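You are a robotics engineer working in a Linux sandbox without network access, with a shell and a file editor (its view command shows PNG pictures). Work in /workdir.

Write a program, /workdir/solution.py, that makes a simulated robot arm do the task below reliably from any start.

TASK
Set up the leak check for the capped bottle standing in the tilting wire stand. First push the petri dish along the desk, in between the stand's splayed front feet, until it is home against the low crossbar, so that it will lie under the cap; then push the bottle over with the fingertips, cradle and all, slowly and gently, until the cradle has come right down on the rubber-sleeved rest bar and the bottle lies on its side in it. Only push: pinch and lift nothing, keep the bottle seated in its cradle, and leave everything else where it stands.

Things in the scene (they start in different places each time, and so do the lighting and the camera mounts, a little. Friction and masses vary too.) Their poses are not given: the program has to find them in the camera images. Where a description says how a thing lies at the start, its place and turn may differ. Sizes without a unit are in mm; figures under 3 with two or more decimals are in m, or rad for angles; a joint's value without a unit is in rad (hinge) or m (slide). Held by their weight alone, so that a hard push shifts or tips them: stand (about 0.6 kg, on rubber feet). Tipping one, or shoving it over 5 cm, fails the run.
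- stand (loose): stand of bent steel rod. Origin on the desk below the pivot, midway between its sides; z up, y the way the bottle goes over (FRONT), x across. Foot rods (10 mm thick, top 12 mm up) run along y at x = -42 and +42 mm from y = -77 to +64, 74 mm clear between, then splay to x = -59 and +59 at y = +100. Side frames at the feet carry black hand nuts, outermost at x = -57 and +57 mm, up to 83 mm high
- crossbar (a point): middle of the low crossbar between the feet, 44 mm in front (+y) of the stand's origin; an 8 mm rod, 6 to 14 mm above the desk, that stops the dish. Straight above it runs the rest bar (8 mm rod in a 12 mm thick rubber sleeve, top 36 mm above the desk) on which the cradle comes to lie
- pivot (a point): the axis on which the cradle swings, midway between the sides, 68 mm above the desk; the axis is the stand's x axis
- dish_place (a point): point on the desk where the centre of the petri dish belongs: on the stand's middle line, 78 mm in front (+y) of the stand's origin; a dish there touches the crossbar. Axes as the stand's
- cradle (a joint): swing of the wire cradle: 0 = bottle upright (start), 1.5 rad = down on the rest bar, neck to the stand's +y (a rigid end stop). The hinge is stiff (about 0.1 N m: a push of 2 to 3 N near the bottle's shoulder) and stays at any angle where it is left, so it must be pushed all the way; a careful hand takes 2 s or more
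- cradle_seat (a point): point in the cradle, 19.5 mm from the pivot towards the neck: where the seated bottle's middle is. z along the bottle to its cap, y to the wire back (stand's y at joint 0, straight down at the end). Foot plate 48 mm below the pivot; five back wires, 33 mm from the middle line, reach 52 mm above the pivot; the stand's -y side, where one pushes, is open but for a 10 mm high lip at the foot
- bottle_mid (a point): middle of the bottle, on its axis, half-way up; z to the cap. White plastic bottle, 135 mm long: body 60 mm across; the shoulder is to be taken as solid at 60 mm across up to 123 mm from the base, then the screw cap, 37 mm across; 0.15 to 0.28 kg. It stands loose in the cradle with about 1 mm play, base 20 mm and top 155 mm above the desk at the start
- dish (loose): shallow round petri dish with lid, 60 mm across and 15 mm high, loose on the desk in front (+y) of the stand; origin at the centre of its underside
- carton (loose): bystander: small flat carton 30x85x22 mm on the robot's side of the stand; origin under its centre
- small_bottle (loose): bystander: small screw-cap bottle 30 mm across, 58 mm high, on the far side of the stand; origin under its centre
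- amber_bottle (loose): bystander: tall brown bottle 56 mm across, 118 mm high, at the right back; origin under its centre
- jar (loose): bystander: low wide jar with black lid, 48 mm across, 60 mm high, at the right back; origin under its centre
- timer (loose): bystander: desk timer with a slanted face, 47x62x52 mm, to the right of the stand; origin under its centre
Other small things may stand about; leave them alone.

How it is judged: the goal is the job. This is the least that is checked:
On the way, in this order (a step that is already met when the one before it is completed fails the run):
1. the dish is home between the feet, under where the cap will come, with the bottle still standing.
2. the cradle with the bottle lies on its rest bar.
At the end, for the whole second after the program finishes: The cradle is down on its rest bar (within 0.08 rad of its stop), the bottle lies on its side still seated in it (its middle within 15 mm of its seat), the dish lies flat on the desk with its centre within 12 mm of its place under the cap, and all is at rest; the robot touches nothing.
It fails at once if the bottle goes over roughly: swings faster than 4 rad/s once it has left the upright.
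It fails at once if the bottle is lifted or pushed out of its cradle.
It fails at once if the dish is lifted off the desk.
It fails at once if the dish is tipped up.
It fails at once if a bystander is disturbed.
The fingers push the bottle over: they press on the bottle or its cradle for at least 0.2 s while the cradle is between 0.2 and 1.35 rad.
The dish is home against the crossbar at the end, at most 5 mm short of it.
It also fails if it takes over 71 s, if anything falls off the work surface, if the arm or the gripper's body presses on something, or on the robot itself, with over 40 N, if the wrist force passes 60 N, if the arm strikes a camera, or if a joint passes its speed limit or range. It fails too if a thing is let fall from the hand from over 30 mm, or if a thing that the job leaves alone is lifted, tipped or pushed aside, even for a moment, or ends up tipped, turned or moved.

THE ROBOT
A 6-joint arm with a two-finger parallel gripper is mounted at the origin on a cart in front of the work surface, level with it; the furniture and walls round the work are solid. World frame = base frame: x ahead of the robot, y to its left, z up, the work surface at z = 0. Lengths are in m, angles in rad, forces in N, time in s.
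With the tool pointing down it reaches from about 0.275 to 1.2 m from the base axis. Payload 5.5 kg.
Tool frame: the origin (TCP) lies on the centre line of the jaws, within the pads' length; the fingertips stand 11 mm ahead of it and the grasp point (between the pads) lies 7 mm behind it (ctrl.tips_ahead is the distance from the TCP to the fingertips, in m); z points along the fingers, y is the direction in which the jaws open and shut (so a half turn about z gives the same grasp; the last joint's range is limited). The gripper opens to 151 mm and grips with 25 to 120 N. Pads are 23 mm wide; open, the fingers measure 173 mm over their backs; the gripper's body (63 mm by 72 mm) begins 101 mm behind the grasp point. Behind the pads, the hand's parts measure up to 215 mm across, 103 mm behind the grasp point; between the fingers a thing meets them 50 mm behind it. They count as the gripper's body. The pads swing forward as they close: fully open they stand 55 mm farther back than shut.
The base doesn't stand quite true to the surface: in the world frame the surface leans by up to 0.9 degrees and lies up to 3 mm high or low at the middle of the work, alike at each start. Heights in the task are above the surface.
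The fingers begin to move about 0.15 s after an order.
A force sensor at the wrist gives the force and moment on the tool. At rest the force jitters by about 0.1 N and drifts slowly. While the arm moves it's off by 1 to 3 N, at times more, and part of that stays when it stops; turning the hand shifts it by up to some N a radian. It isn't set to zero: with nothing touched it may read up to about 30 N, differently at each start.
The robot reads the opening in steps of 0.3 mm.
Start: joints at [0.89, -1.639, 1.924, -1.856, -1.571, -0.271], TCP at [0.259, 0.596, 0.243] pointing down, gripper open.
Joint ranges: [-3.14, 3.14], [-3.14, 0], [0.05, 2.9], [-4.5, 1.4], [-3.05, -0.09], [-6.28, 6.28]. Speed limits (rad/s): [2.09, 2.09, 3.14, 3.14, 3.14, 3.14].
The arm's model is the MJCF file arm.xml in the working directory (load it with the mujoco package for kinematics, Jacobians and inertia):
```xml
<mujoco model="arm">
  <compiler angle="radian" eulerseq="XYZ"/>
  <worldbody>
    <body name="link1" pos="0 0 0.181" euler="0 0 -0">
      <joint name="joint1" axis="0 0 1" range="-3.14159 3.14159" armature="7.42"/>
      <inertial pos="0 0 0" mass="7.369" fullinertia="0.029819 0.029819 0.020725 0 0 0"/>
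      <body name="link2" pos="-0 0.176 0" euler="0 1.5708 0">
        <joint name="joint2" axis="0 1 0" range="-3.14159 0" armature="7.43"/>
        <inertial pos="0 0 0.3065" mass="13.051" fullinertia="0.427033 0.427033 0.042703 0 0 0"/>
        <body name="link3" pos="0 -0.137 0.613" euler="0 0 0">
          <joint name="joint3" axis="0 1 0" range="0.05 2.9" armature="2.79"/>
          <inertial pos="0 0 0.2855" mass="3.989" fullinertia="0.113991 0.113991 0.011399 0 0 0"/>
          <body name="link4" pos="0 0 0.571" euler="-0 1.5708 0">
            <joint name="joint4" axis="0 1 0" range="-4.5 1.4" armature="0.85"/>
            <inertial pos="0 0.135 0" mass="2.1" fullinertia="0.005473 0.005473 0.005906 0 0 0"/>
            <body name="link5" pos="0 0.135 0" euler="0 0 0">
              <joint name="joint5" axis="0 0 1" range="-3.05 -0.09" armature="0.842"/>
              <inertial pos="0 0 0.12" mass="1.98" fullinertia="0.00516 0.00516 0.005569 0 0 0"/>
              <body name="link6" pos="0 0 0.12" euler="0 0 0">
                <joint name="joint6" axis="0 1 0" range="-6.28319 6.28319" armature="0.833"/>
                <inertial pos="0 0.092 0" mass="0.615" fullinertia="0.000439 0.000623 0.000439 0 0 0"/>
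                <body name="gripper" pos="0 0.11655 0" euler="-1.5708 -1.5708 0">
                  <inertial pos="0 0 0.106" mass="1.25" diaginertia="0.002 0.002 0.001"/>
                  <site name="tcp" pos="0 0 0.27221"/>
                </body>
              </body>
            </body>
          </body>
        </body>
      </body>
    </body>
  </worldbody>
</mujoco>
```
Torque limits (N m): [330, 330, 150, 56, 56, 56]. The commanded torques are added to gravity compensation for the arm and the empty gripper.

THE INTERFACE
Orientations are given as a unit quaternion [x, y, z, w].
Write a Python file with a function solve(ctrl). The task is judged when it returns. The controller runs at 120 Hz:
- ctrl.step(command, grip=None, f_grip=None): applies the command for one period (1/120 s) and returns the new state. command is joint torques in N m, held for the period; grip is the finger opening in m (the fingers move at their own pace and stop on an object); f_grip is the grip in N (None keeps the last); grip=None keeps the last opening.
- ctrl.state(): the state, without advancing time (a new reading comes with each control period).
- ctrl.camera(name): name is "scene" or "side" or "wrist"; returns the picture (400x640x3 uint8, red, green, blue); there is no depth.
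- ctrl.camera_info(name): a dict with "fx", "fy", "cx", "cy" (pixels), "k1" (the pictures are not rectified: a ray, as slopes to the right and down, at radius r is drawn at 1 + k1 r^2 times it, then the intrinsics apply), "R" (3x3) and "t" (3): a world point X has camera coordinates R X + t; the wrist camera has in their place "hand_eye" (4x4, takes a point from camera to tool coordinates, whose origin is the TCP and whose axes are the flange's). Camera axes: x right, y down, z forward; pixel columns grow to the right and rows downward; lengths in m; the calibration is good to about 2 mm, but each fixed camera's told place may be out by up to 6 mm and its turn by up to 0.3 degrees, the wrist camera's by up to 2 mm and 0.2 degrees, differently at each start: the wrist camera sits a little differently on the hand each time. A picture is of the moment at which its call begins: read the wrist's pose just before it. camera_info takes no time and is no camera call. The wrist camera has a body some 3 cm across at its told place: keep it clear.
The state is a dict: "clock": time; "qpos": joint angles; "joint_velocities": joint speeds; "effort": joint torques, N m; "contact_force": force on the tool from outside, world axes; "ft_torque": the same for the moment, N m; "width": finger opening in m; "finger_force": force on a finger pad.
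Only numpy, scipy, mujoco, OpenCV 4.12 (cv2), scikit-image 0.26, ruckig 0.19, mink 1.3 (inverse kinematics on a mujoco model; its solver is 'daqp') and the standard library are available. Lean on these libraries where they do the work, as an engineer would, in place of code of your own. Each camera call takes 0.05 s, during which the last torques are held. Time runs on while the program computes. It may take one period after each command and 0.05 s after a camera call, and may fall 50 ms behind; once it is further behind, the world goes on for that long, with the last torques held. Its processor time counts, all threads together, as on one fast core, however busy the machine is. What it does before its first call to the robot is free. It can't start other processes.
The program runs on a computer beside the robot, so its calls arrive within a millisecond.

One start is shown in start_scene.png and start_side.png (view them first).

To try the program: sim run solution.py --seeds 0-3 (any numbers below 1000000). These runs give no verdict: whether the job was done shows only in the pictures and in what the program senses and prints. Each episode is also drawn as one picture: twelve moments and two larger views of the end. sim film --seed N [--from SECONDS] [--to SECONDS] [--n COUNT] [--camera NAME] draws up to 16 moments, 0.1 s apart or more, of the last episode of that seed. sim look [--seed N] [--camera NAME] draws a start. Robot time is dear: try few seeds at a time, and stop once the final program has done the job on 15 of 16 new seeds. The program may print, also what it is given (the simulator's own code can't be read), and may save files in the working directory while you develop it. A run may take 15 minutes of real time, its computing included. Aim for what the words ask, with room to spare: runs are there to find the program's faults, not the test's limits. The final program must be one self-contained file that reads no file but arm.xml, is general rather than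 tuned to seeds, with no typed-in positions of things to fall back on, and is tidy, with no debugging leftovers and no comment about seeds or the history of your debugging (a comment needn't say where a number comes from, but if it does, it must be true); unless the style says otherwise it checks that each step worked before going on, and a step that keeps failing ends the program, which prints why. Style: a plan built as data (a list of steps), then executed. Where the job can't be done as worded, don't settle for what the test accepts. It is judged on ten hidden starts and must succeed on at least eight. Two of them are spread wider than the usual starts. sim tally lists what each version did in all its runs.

```bash
cd /workdir; ls -la; cat arm.xml | head -5; sim --help; nproc
```

View /workdir/start_scene.png

View /workdir/start_side.png

```text
total 544
drwxr-xr-x  3 agent agent   4096 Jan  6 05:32 .
drwxr-xr-x 23 root  root    4096 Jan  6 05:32 ..
-rw-r--r--  1 agent agent   1917 Jan  1  1970 arm.xml
drwxr-xr-x  2 agent agent   4096 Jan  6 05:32 pics
-rw-r--r--  1 agent agent 285166 Jan  1  1970 start_scene.png
-rw-r--r--  1 agent agent 253041 Jan  1  1970 start_side.png
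<mujoco model="arm">
  <compiler angle="radian" eulerseq="XYZ"/>
  <worldbody>
    <body name="link1" pos="0 0 0.181" euler="0 0 -0">
      <joint name="joint1" axis="0 0 1" range="-3.14159 3.14159" armature="7.42"/>
usage: sim [-h] {run,look,film,tally} ...

positional arguments:
  {run,look,film,tally}

options:
  -h, --help            show this help message and exit
4
```

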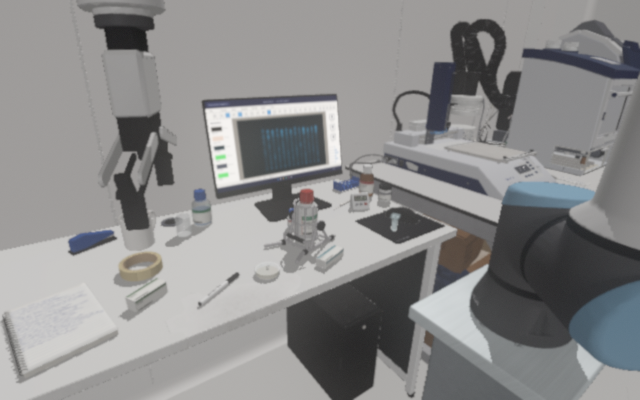

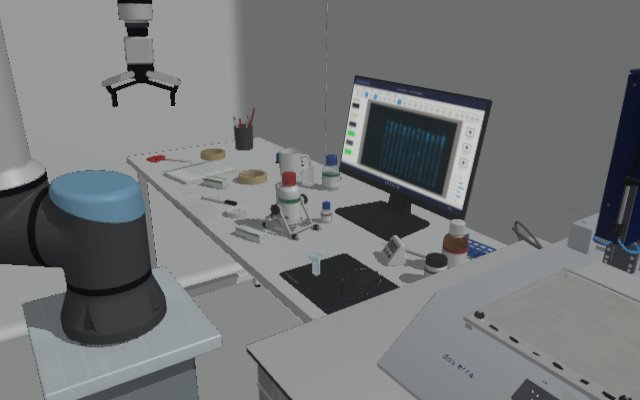

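```bash
cd /workdir; sim run --help; sim look --help; sim film --help; sim tally; ls pics; for s in 1 2 3; do sim look --seed $s; done; sim look --seed 1 --camera wrist
```

```text
usage: sim run [-h] [--seeds SEEDS] [--film] program

positional arguments:
  program

options:
  -h, --help     show this help message and exit
  --seeds SEEDS
  --film
usage: sim look [-h] [--seed SEED] [--camera CAMERA]

options:
  -h, --help       show this help message and exit
  --seed SEED
  --camera CAMERA
usage: sim film [-h] [--seed SEED] [--from START] [--to STOP] [--n N]
                [--camera CAMERA]

options:
  -h, --help       show this help message and exit
  --seed SEED
  --from START
  --to STOP
  --n N
  --camera CAMERA
no runs yet
picture: /workdir/pics/look_1.png
picture: /workdir/pics/look_2.png
picture: /workdir/pics/look_3.png
picture: /workdir/pics/look_4.png
```

View /workdir/pics/look_1.png

View /workdir/pics/look_2.png

View /workdir/pics/look_3.png

View /workdir/pics/look_4.png

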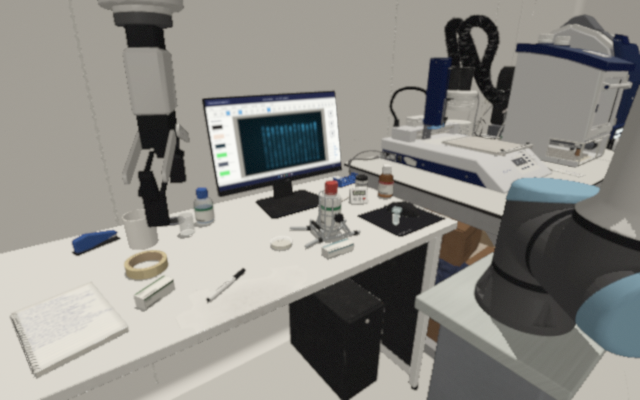

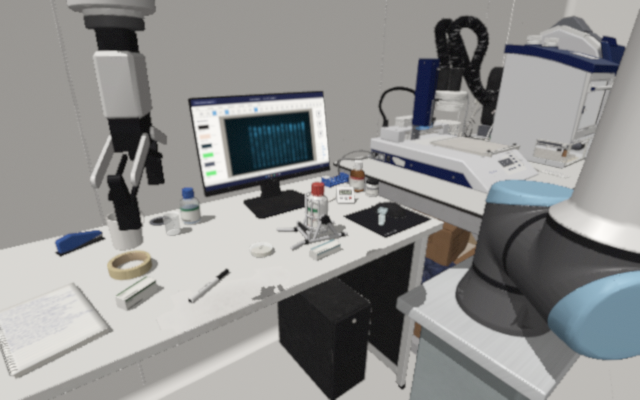

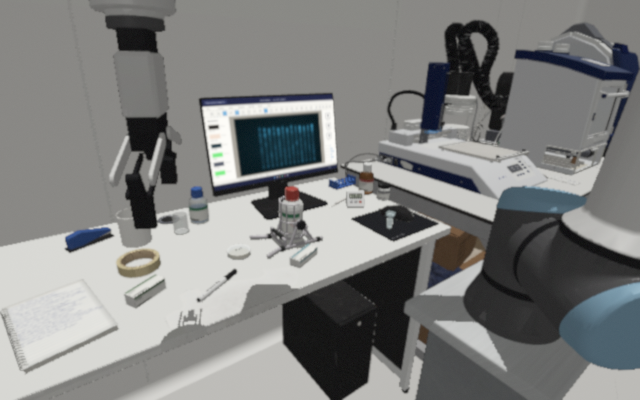

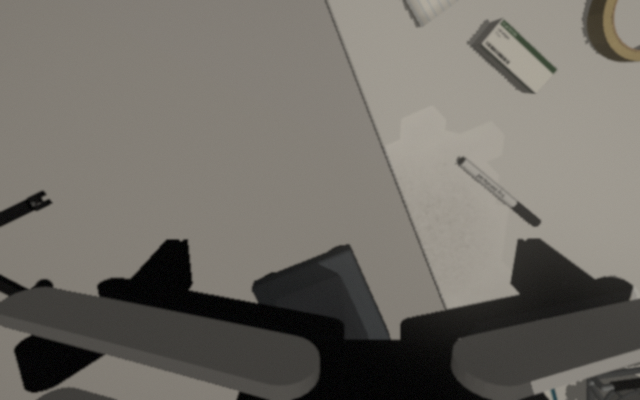

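```bash
cd /workdir; mkdir -p dev data; cat > dev/p0.py <<'E'
import numpy as np, cv2, pickle, time
def solve(ctrl):
    np.set_printoptions(precision=4,suppress=True)
    s=ctrl.state(); print(s, ctrl.tips_ahead, [a for a in dir(ctrl) if a[0]!='_'])
    d={}
    for n in ['scene','side','wrist']:
        i=ctrl.camera_info(n); print(n,i); d[n]=(i,ctrl.camera(n))
        if 'R' in i: print('pos',-np.array(i['R']).T@np.array(i['t']))
    d['s']=s
    pickle.dump(d,open('data/p0.pkl','wb'))
    for k in range(150):
        s=ctrl.step(-20*np.array(s['joint_velocities']),grip=0.0)
        if k%15==0: print(s['clock'],s['width'],s['qpos'])
    cv2.imwrite('data/closed.png',ctrl.camera('wrist')[...,::-1])
E
sim run dev/p0.py --seeds 1
```

```text
seed 1: ran (2.75 s)
  peaks (forces smoothed over 0.04 s; joint_speed as a share of its limit): {'wrist_N': 0.48, 'joint_speed': 0.0}
  printed:
    {'clock': 0.0, 'qpos': array([ 0.89  , -1.6383,  1.9252, -1.856 , -1.5708, -0.271 ]), 'joint_velocities': array([-0.0002,  0.0002, -0.0009, -0.0001,  0.0012,  0.0009]), 'effort': array([ -0.285 , -39.5654, -47.3308,  -4.573 ,   0.0231,   0.0184]), 'contact_force': array([  2.2512, -14.0202,  -6.4026]), 'ft_torque': array([-0.1402,  0.0663, -0.1743]), 'finger_force': 0.0, 'width': 0.15088500000000002} 0.011 ['IKError', 'camera', 'camera_info', 'state', 'step', 'tips_ahead']
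    scene {'fx': 346.304760031419, 'fy': 346.304760031419, 'cx': 312.51556230140693, 'cy': 201.7915340993208, 'k1': -0.03517489273262378, 'R': array([[-0.5846, -0.8113,  0.0057],
           [-0.3055,  0.2137, -0.9279],
           [ 0.7516, -0.5442, -0.3728]]), 't': array([0.4373, 0.2131, 0.7059])}
    pos [-0.2098  0.6934  0.4584]
    side {'fx': 513.0263559799241, 'fy': 513.0263559799241, 'cx': 322.6073078111959, 'cy': 203.9534782169778, 'k1': -0.04560016350018195, 'R': array([[ 0.8141, -0.5806, -0.0085],
           [-0.2348, -0.3157, -0.9193],
           [ 0.5311,  0.7505, -0.3934]]), 't': array([-0.384 ,  0.2194,  0.976 ])}
    pos [-0.1542 -0.8862  0.5823]
    wrist {'fx': 395.6238592209226, 'fy': 395.6238592209226, 'cx': 317.158545465588, 'cy': 201.37128047094734, 'k1': 0.0234883055611504, 'hand_eye': array([[ 0.0005, -0.9505, -0.3108,  0.0845],
           [ 1.    ,  0.0005,  0.0001, -0.0179],
           [ 0.0001, -0.3108,  0.9505, -0.2125],
           [ 0.    ,  0.    ,  0.    ,  1.    ]])}
    0.1583 0.15088500000000002 [ 0.89   -1.6383  1.9252 -1.856  -1.5708 -0.271 ]
    0.2833 0.15088500000000002 [ 0.89   -1.6383  1.9251 -1.856  -1.5708 -0.271 ]
    0.4083 0.13986 [ 0.89   -1.6384  1.925  -1.856  -1.5708 -0.271 ]
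    0.5333 0.12159 [ 0.89   -1.6384  1.9249 -1.856  -1.5708 -0.271 ]
    0.6583 0.09828 [ 0.89   -1.6384  1.9249 -1.856  -1.5708 -0.271 ]
    0.7833 0.075285 [ 0.89   -1.6384  1.9249 -1.8559 -1.5708 -0.271 ]
    0.9083 0.055125 [ 0.89   -1.6384  1.925  -1.8559 -1.5708 -0.271 ]
    1.0333 0.03528 [ 0.89   -1.6384  1.925  -1.8559 -1.5708 -0.271 ]
    1.1583 0.015120000000000001 [ 0.89   -1.6383  1.925  -1.8559 -1.5708 -0.271 ]
    1.2833 0.0 [ 0.89   -1.6383  1.9251 -1.8559 -1.5708 -0.271 ]
seed 1 drawn, picture: /workdir/pics/film_1_1.png
1 run
```

```bash
cd /workdir; cat > dev/t.py <<'E'
import numpy as np, cv2, pickle, mujoco
np.set_printoptions(precision=4,suppress=True)
d=pickle.load(open('data/p0.pkl','rb'))
m=mujoco.MjModel.from_xml_path('arm.xml');D=mujoco.MjData(m);D.qpos[:]=d['s']['qpos'];mujoco.mj_forward(m,D)
print(D.site_xpos,D.site_xmat.reshape(3,3))
def bp(n,u,v,z):
    i=d[n][0];x=np.array([(u-i['cx'])/i['fx'],(v-i['cy'])/i['fy']]);y=x.copy()
    for _ in range(9): y=x/(1+i['k1']*y@y)
    r=i['R'].T@np.r_[y,1];c=-i['R'].T@i['t'];return c+r*(z-c[2])/r[2]
for nm,u,v,z in [('cap',331,187,.148),('dish',281,243,.012),('carton',338,248,.02),('timer',358,195,.03),('amber',386,197,0),('monbase',262,217,0),('monbase',325,205,0),('tube',396,224,0),('blue',204,224,0),('pen',240,272,0)]: print(nm,bp('scene',u,v,z))
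a=cv2.resize(d['scene'][1][150:290,230:440,::-1],None,fx=5,fy=5,interpolation=cv2.INTER_CUBIC)
b=cv2.resize(d['side'][1][150:290,200:410,::-1],None,fx=5,fy=5,interpolation=cv2.INTER_CUBIC)
cv2.imwrite('data/z.png',np.vstack([a,b]))
E
python dev/t.py
```

View /workdir/data/z.png

View /workdir/data/closed.png

View /workdir/pics/film_1_1.png

```text
[[0.2586 0.5957 0.2421]] [[ 0.3984  0.9172 -0.001 ]
 [ 0.9172 -0.3984 -0.0013]
 [-0.0016 -0.0004 -1.    ]]
cap [0.4742 0.137  0.148 ]
dish [0.4992 0.283  0.012 ]
carton [0.3801 0.1851 0.02  ]
timer [ 0.6144 -0.0996  0.03  ]
amber [ 0.5973 -0.2261  0.    ]
monbase [ 0.7012  0.2328 -0.    ]
monbase [0.6653 0.0062 0.    ]
tube [ 0.4184 -0.0792  0.    ]
blue [0.7568 0.4028 0.    ]
pen [0.4519 0.4243 0.    ]
```

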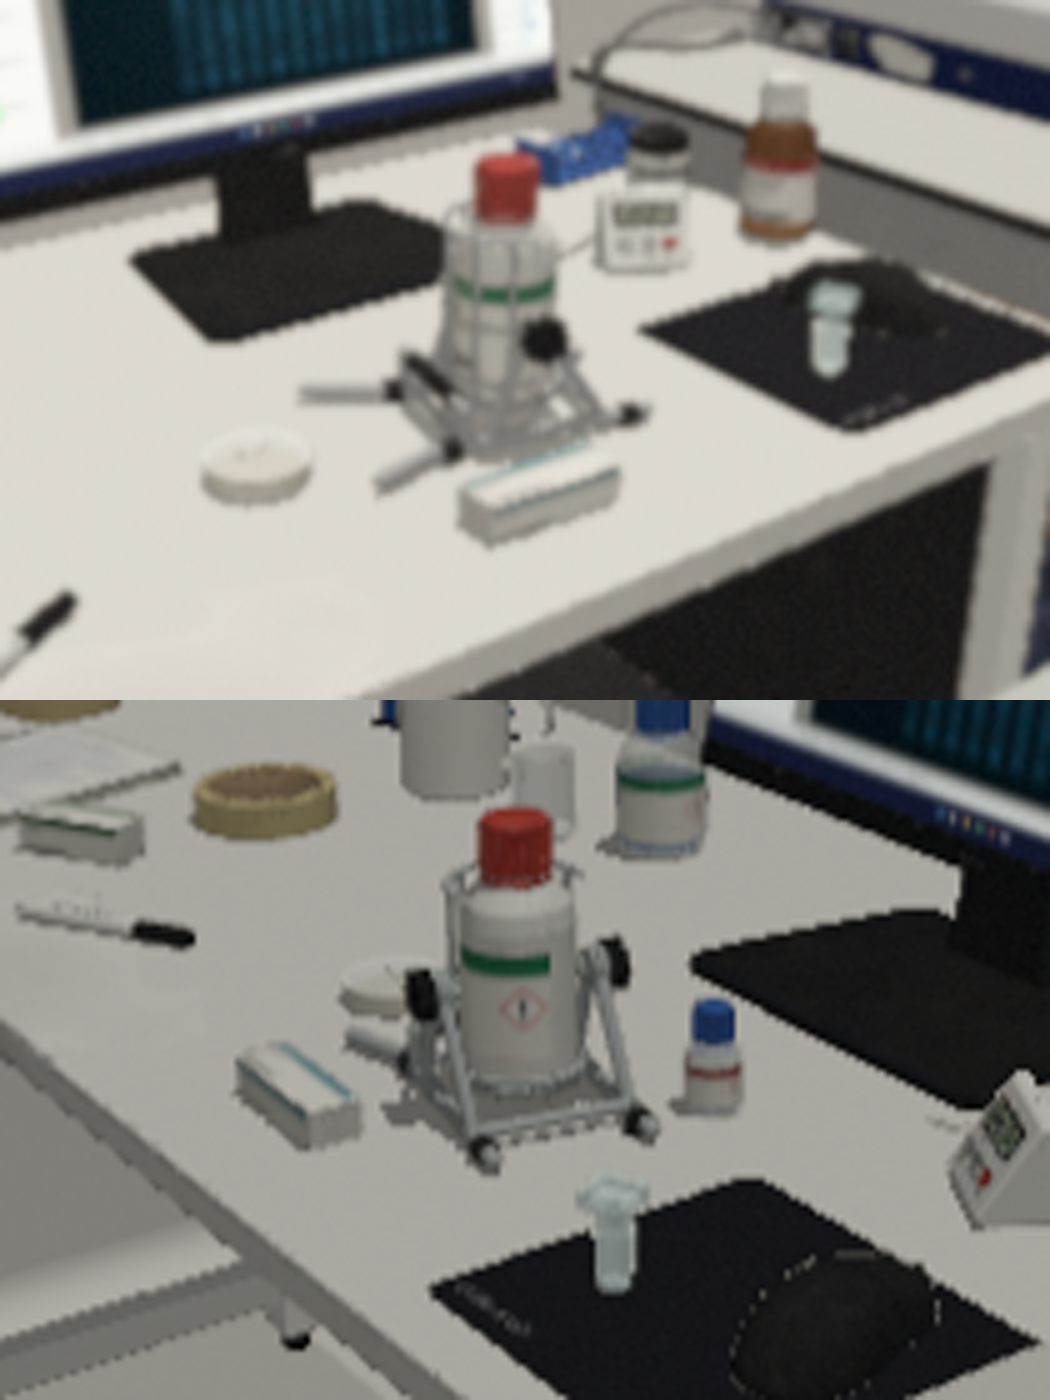

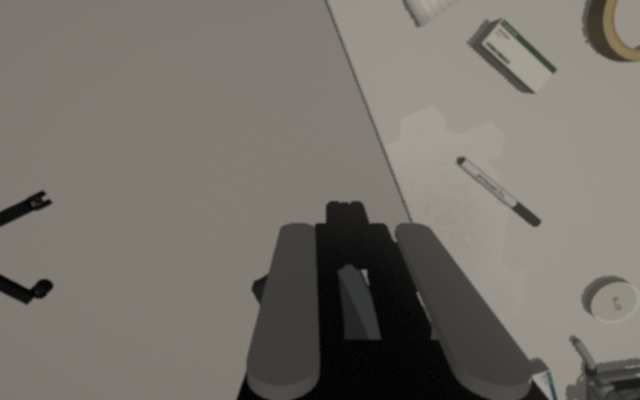

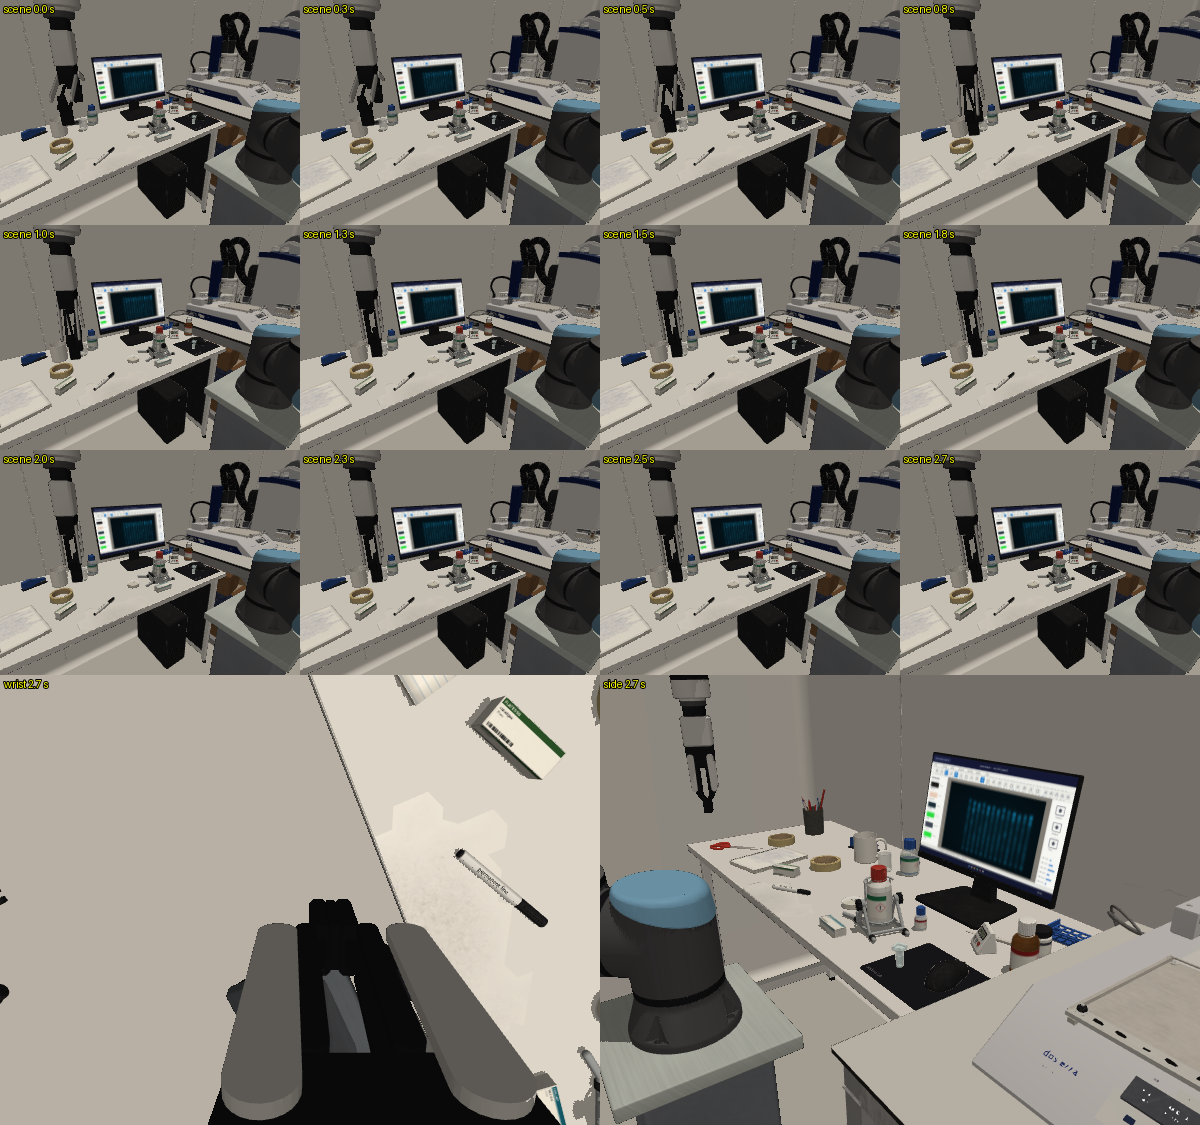

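```bash
cd /workdir; cat > dev/base.py <<'E'
import cv2
import mujoco
import numpy as np
from scipy.spatial.transform import Rotation

DT = 1 / 120
UP = np.array([0.0, 0.0, 1.0])

def smooth(u):
    return u ** 3 * (10 - 15 * u + 6 * u * u)

def hand_turn(heading, tilt=0.0):
    x = np.array([np.cos(heading), np.sin(heading), 0.0])
    return np.column_stack([x, np.cross(-UP, x), -UP]) @ Rotation.from_euler("y", tilt).as_matrix()

class Arm:
    def __init__(self, ctrl):
        self.model = mujoco.MjModel.from_xml_path("arm.xml")
        self.data = mujoco.MjData(self.model)
        self.ctrl = ctrl
        self.state = ctrl.state()
        self.q_ref = np.array(self.state["qpos"])
        self.v_ref = np.zeros(6)
        self.integral = np.zeros(6)
        self.log=[]
    def fk(self, q):
        self.data.qpos[:] = q
        mujoco.mj_kinematics(self.model, self.data)
        R = self.data.site_xmat[0].reshape(3, 3).copy()
        return self.data.site_xpos[0] + 0.011 * R[:, 2], R
    def ik(self, p, R, q):
        J = np.zeros((6, 6))
        for _ in range(30):
            p0, R0 = self.fk(q)
            e = np.r_[p - p0, Rotation.from_matrix(R @ R0.T).as_rotvec()]
            if np.abs(e).max() < 1e-6: break
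            mujoco.mj_comPos(self.model, self.data)
            mujoco.mj_jac(self.model, self.data, J[:3], J[3:], p0, self.model.site_bodyid[0])
            q = q + np.linalg.solve(J, e)
        return q
    def servo(self, q):
        v = (q - self.q_ref) / DT
        a = (v - self.v_ref) / DT
        s = self.state
        e = self.q_ref - s["qpos"]
        ev = (v+self.v_ref)/2 - s["joint_velocities"]
        self.q_ref, self.v_ref = q, v
        d = self.data
        d.qpos[:] = s["qpos"]; d.qvel[:] = 0
        mujoco.mj_forward(self.model, d)
        M = np.zeros((6, 6)); mujoco.mj_fullM(self.model, M, d.qM) if hasattr(d,'qM') else mujoco.mj_fullM(self.model, d, M)
        W=30
        self.integral += e * DT*6
        tau = M @ (a + W*W*(e+self.integral) + 1.6*W * ev)
        self.state = self.ctrl.step(tau, grip=0.0, f_grip=40)
        self.log.append(np.r_[self.state['clock'],q,self.state['qpos'],self.state['joint_velocities'],tau,self.state['contact_force'],self.state['ft_torque']])
    def hold(self, t):
        for _ in range(round(t / DT)): self.servo(self.q_ref)
    def move(self, p, R, T):
        p0, R0 = self.fk(self.q_ref)
        w = Rotation.from_matrix(R @ R0.T).as_rotvec()
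        n = round(T / DT)
        for k in range(1, n + 1):
            u = smooth(k / n)
            self.servo(self.ik(p0 + u * (p - p0), Rotation.from_rotvec(u * w).as_matrix() @ R0, self.q_ref))
    def snap(self, name):
        i = dict(self.ctrl.camera_info(name))
        self.state = self.ctrl.state()
        if name == 'wrist':
            p, R = self.fk(self.state['qpos']); p = p - 0.011*R[:,2]
            H = np.array(i['hand_eye'])
            i['R'] = (R @ H[:3, :3]).T; i['t'] = -i['R'] @ (p + R @ H[:3, 3])
        i['img'] = self.ctrl.camera(name); i['name']=name; i['q']=self.state['qpos']
        self.state = self.ctrl.state()
        return i
E
cat dev/base.py > dev/p1.py; cat >> dev/p1.py <<'E'
import pickle,glob
def solve(ctrl):
    a=Arm(ctrl); V=[a.snap('scene'),a.snap('side')]
    i=V[0]; h=cv2.cvtColor(i['img'],cv2.COLOR_RGB2HSV)
    m=(((h[...,0]<8)|(h[...,0]>172))&(h[...,1]>120)&(h[...,2]>60)).astype(np.uint8); m[:,:240]=0;m[:,355:]=0;m[:165]=0
    n,l,st,c=cv2.connectedComponentsWithStats(m); u,v=c[1+np.argmax(st[1:,4])]
    r=i['R'].T@np.r_[(u-i['cx'])/i['fx'],(v-i['cy'])/i['fy'],1];o=-i['R'].T@i['t'];cap=o+r*(.143-o[2])/r[2];print(cap)
    c=cap*[1,1,0]
    for d,hd,tl,T in [([0,.10,.22],1.57,0,2.5),([0,0,.21],1.57,0,1.2),([0,.07,.21],1.57,-.3,1.5),([0.03,.07,.21],3.14,0,2),([0,.15,.21],4.71,0,2),([0,.20,.10],4.71,0,1.5)]:
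        a.move(c+d,hand_turn(hd,tl),T); a.hold(.3); V.append(a.snap('wrist'))
    p,R=a.fk(a.q_ref)
    a.move(p+[0,-.04,0],R,4);a.hold(.5)
    pickle.dump((V,np.array(a.log)),open('data/v_%d_%d.pkl'%(cap[0]*1000,cap[1]*1000),'wb'))
E
python -c "
import mujoco;print(mujoco.__version__, mujoco.mj_fullM.__doc__)"; sim run dev/p1.py --seeds 0; ls data
```

```text
3.10.0 mj_fullM(m: mujoco._structs.MjModel, d: mujoco._structs.MjData, dst: typing.Annotated[numpy.typing.NDArray[numpy.float64], "[m, n]", "flags.writeable", "flags.c_contiguous"]) -> None

Convert sparse inertia matrix into full (i.e. dense) matrix.

seed 0: stopped at 0.10 s: the program stopped with an error, or used up its computing time (0.1 s)
  peaks (forces smoothed over 0.04 s; joint_speed as a share of its limit): {'wrist_N': 0.03, 'joint_speed': 0.0}
  printed:
    Traceback (most recent call last):
      File "/workdir/dev/p1.py", line 85, in solve
        a.move(c+d,hand_turn(hd,tl),T); a.hold(.3); V.append(a.snap('wrist'))
        ~~~~~~^^^^^^^^^^^^^^^^^^^^^^^^
      File "/workdir/dev/p1.py", line 65, in move
        self.servo(self.ik(p0 + u * (p - p0), Rotation.from_rotvec(u * w).as_matrix() @ R0, self.q_ref))
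        ~~~~~~~~~~^^^^^^^^^^^^^^^^^^^^^^^^^^^^^^^^^^^^^^^^^^^^^^^^^^^^^^^^^^^^^^^^^^^^^^^^^^^^^^^^^^^^^^
      File "/workdir/dev/p1.py", line 51, in servo
        M = np.zeros((6, 6)); mujoco.mj_fullM(self.model, M, d.qM) if hasattr(d,'qM') else mujoco.mj_fullM(self.model, d, M)
                              ~~~~~~~~~~~~~~~^^^^^^^^^^^^^^^^^^^^^
    TypeError: mj_fullM(): incompatible function arguments. The following argument types are supported:
        1. (m: mujoco._structs.MjModel, d: mujoco._structs.MjData, dst: typing.Annotated[numpy.typing.NDArray[numpy.float64], "[m, n]", "flags.writeable", "flags.c_contiguous"]) -> None
    
    Invoked with: <mujoco._structs.MjModel object at 0x7fbe053defb0>, array([[0., 0., 0., 0., 0., 0.],
           [0., 0., 0., 0., 0., 0.],
           [0., 0., 0., 0., 0., 0.],
           [0., 0., 0., 0., 0., 0.],
           [0., 0., 0., 0., 0., 0.],
           [0., 0., 0., 0., 0., 0.]]), array([ 1.04605494e+01,  1.35650307e+01, -1.19217771e+00,  5.91619843e+00,
            1.93763330e+00,  2.38046691e-01,  9.85556019e-01,  4.42152660e-01,
            2.17882035e-01,  5.83801615e-02,  9.17123988e-01,  2.19175072e-07,
            1.21995732e-06,  1.14257279e-06,  2.09543240e-01,  8.34623000e-01,
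           -2.99792143e-08,  1.01319399e-07,  1.76651469e-07, -1.10119026e-07,
           -1.62299779e-03])
    [0.48160363 0.14858541 0.143     ]
1 run
closed.png
p0.pkl
z.png
```

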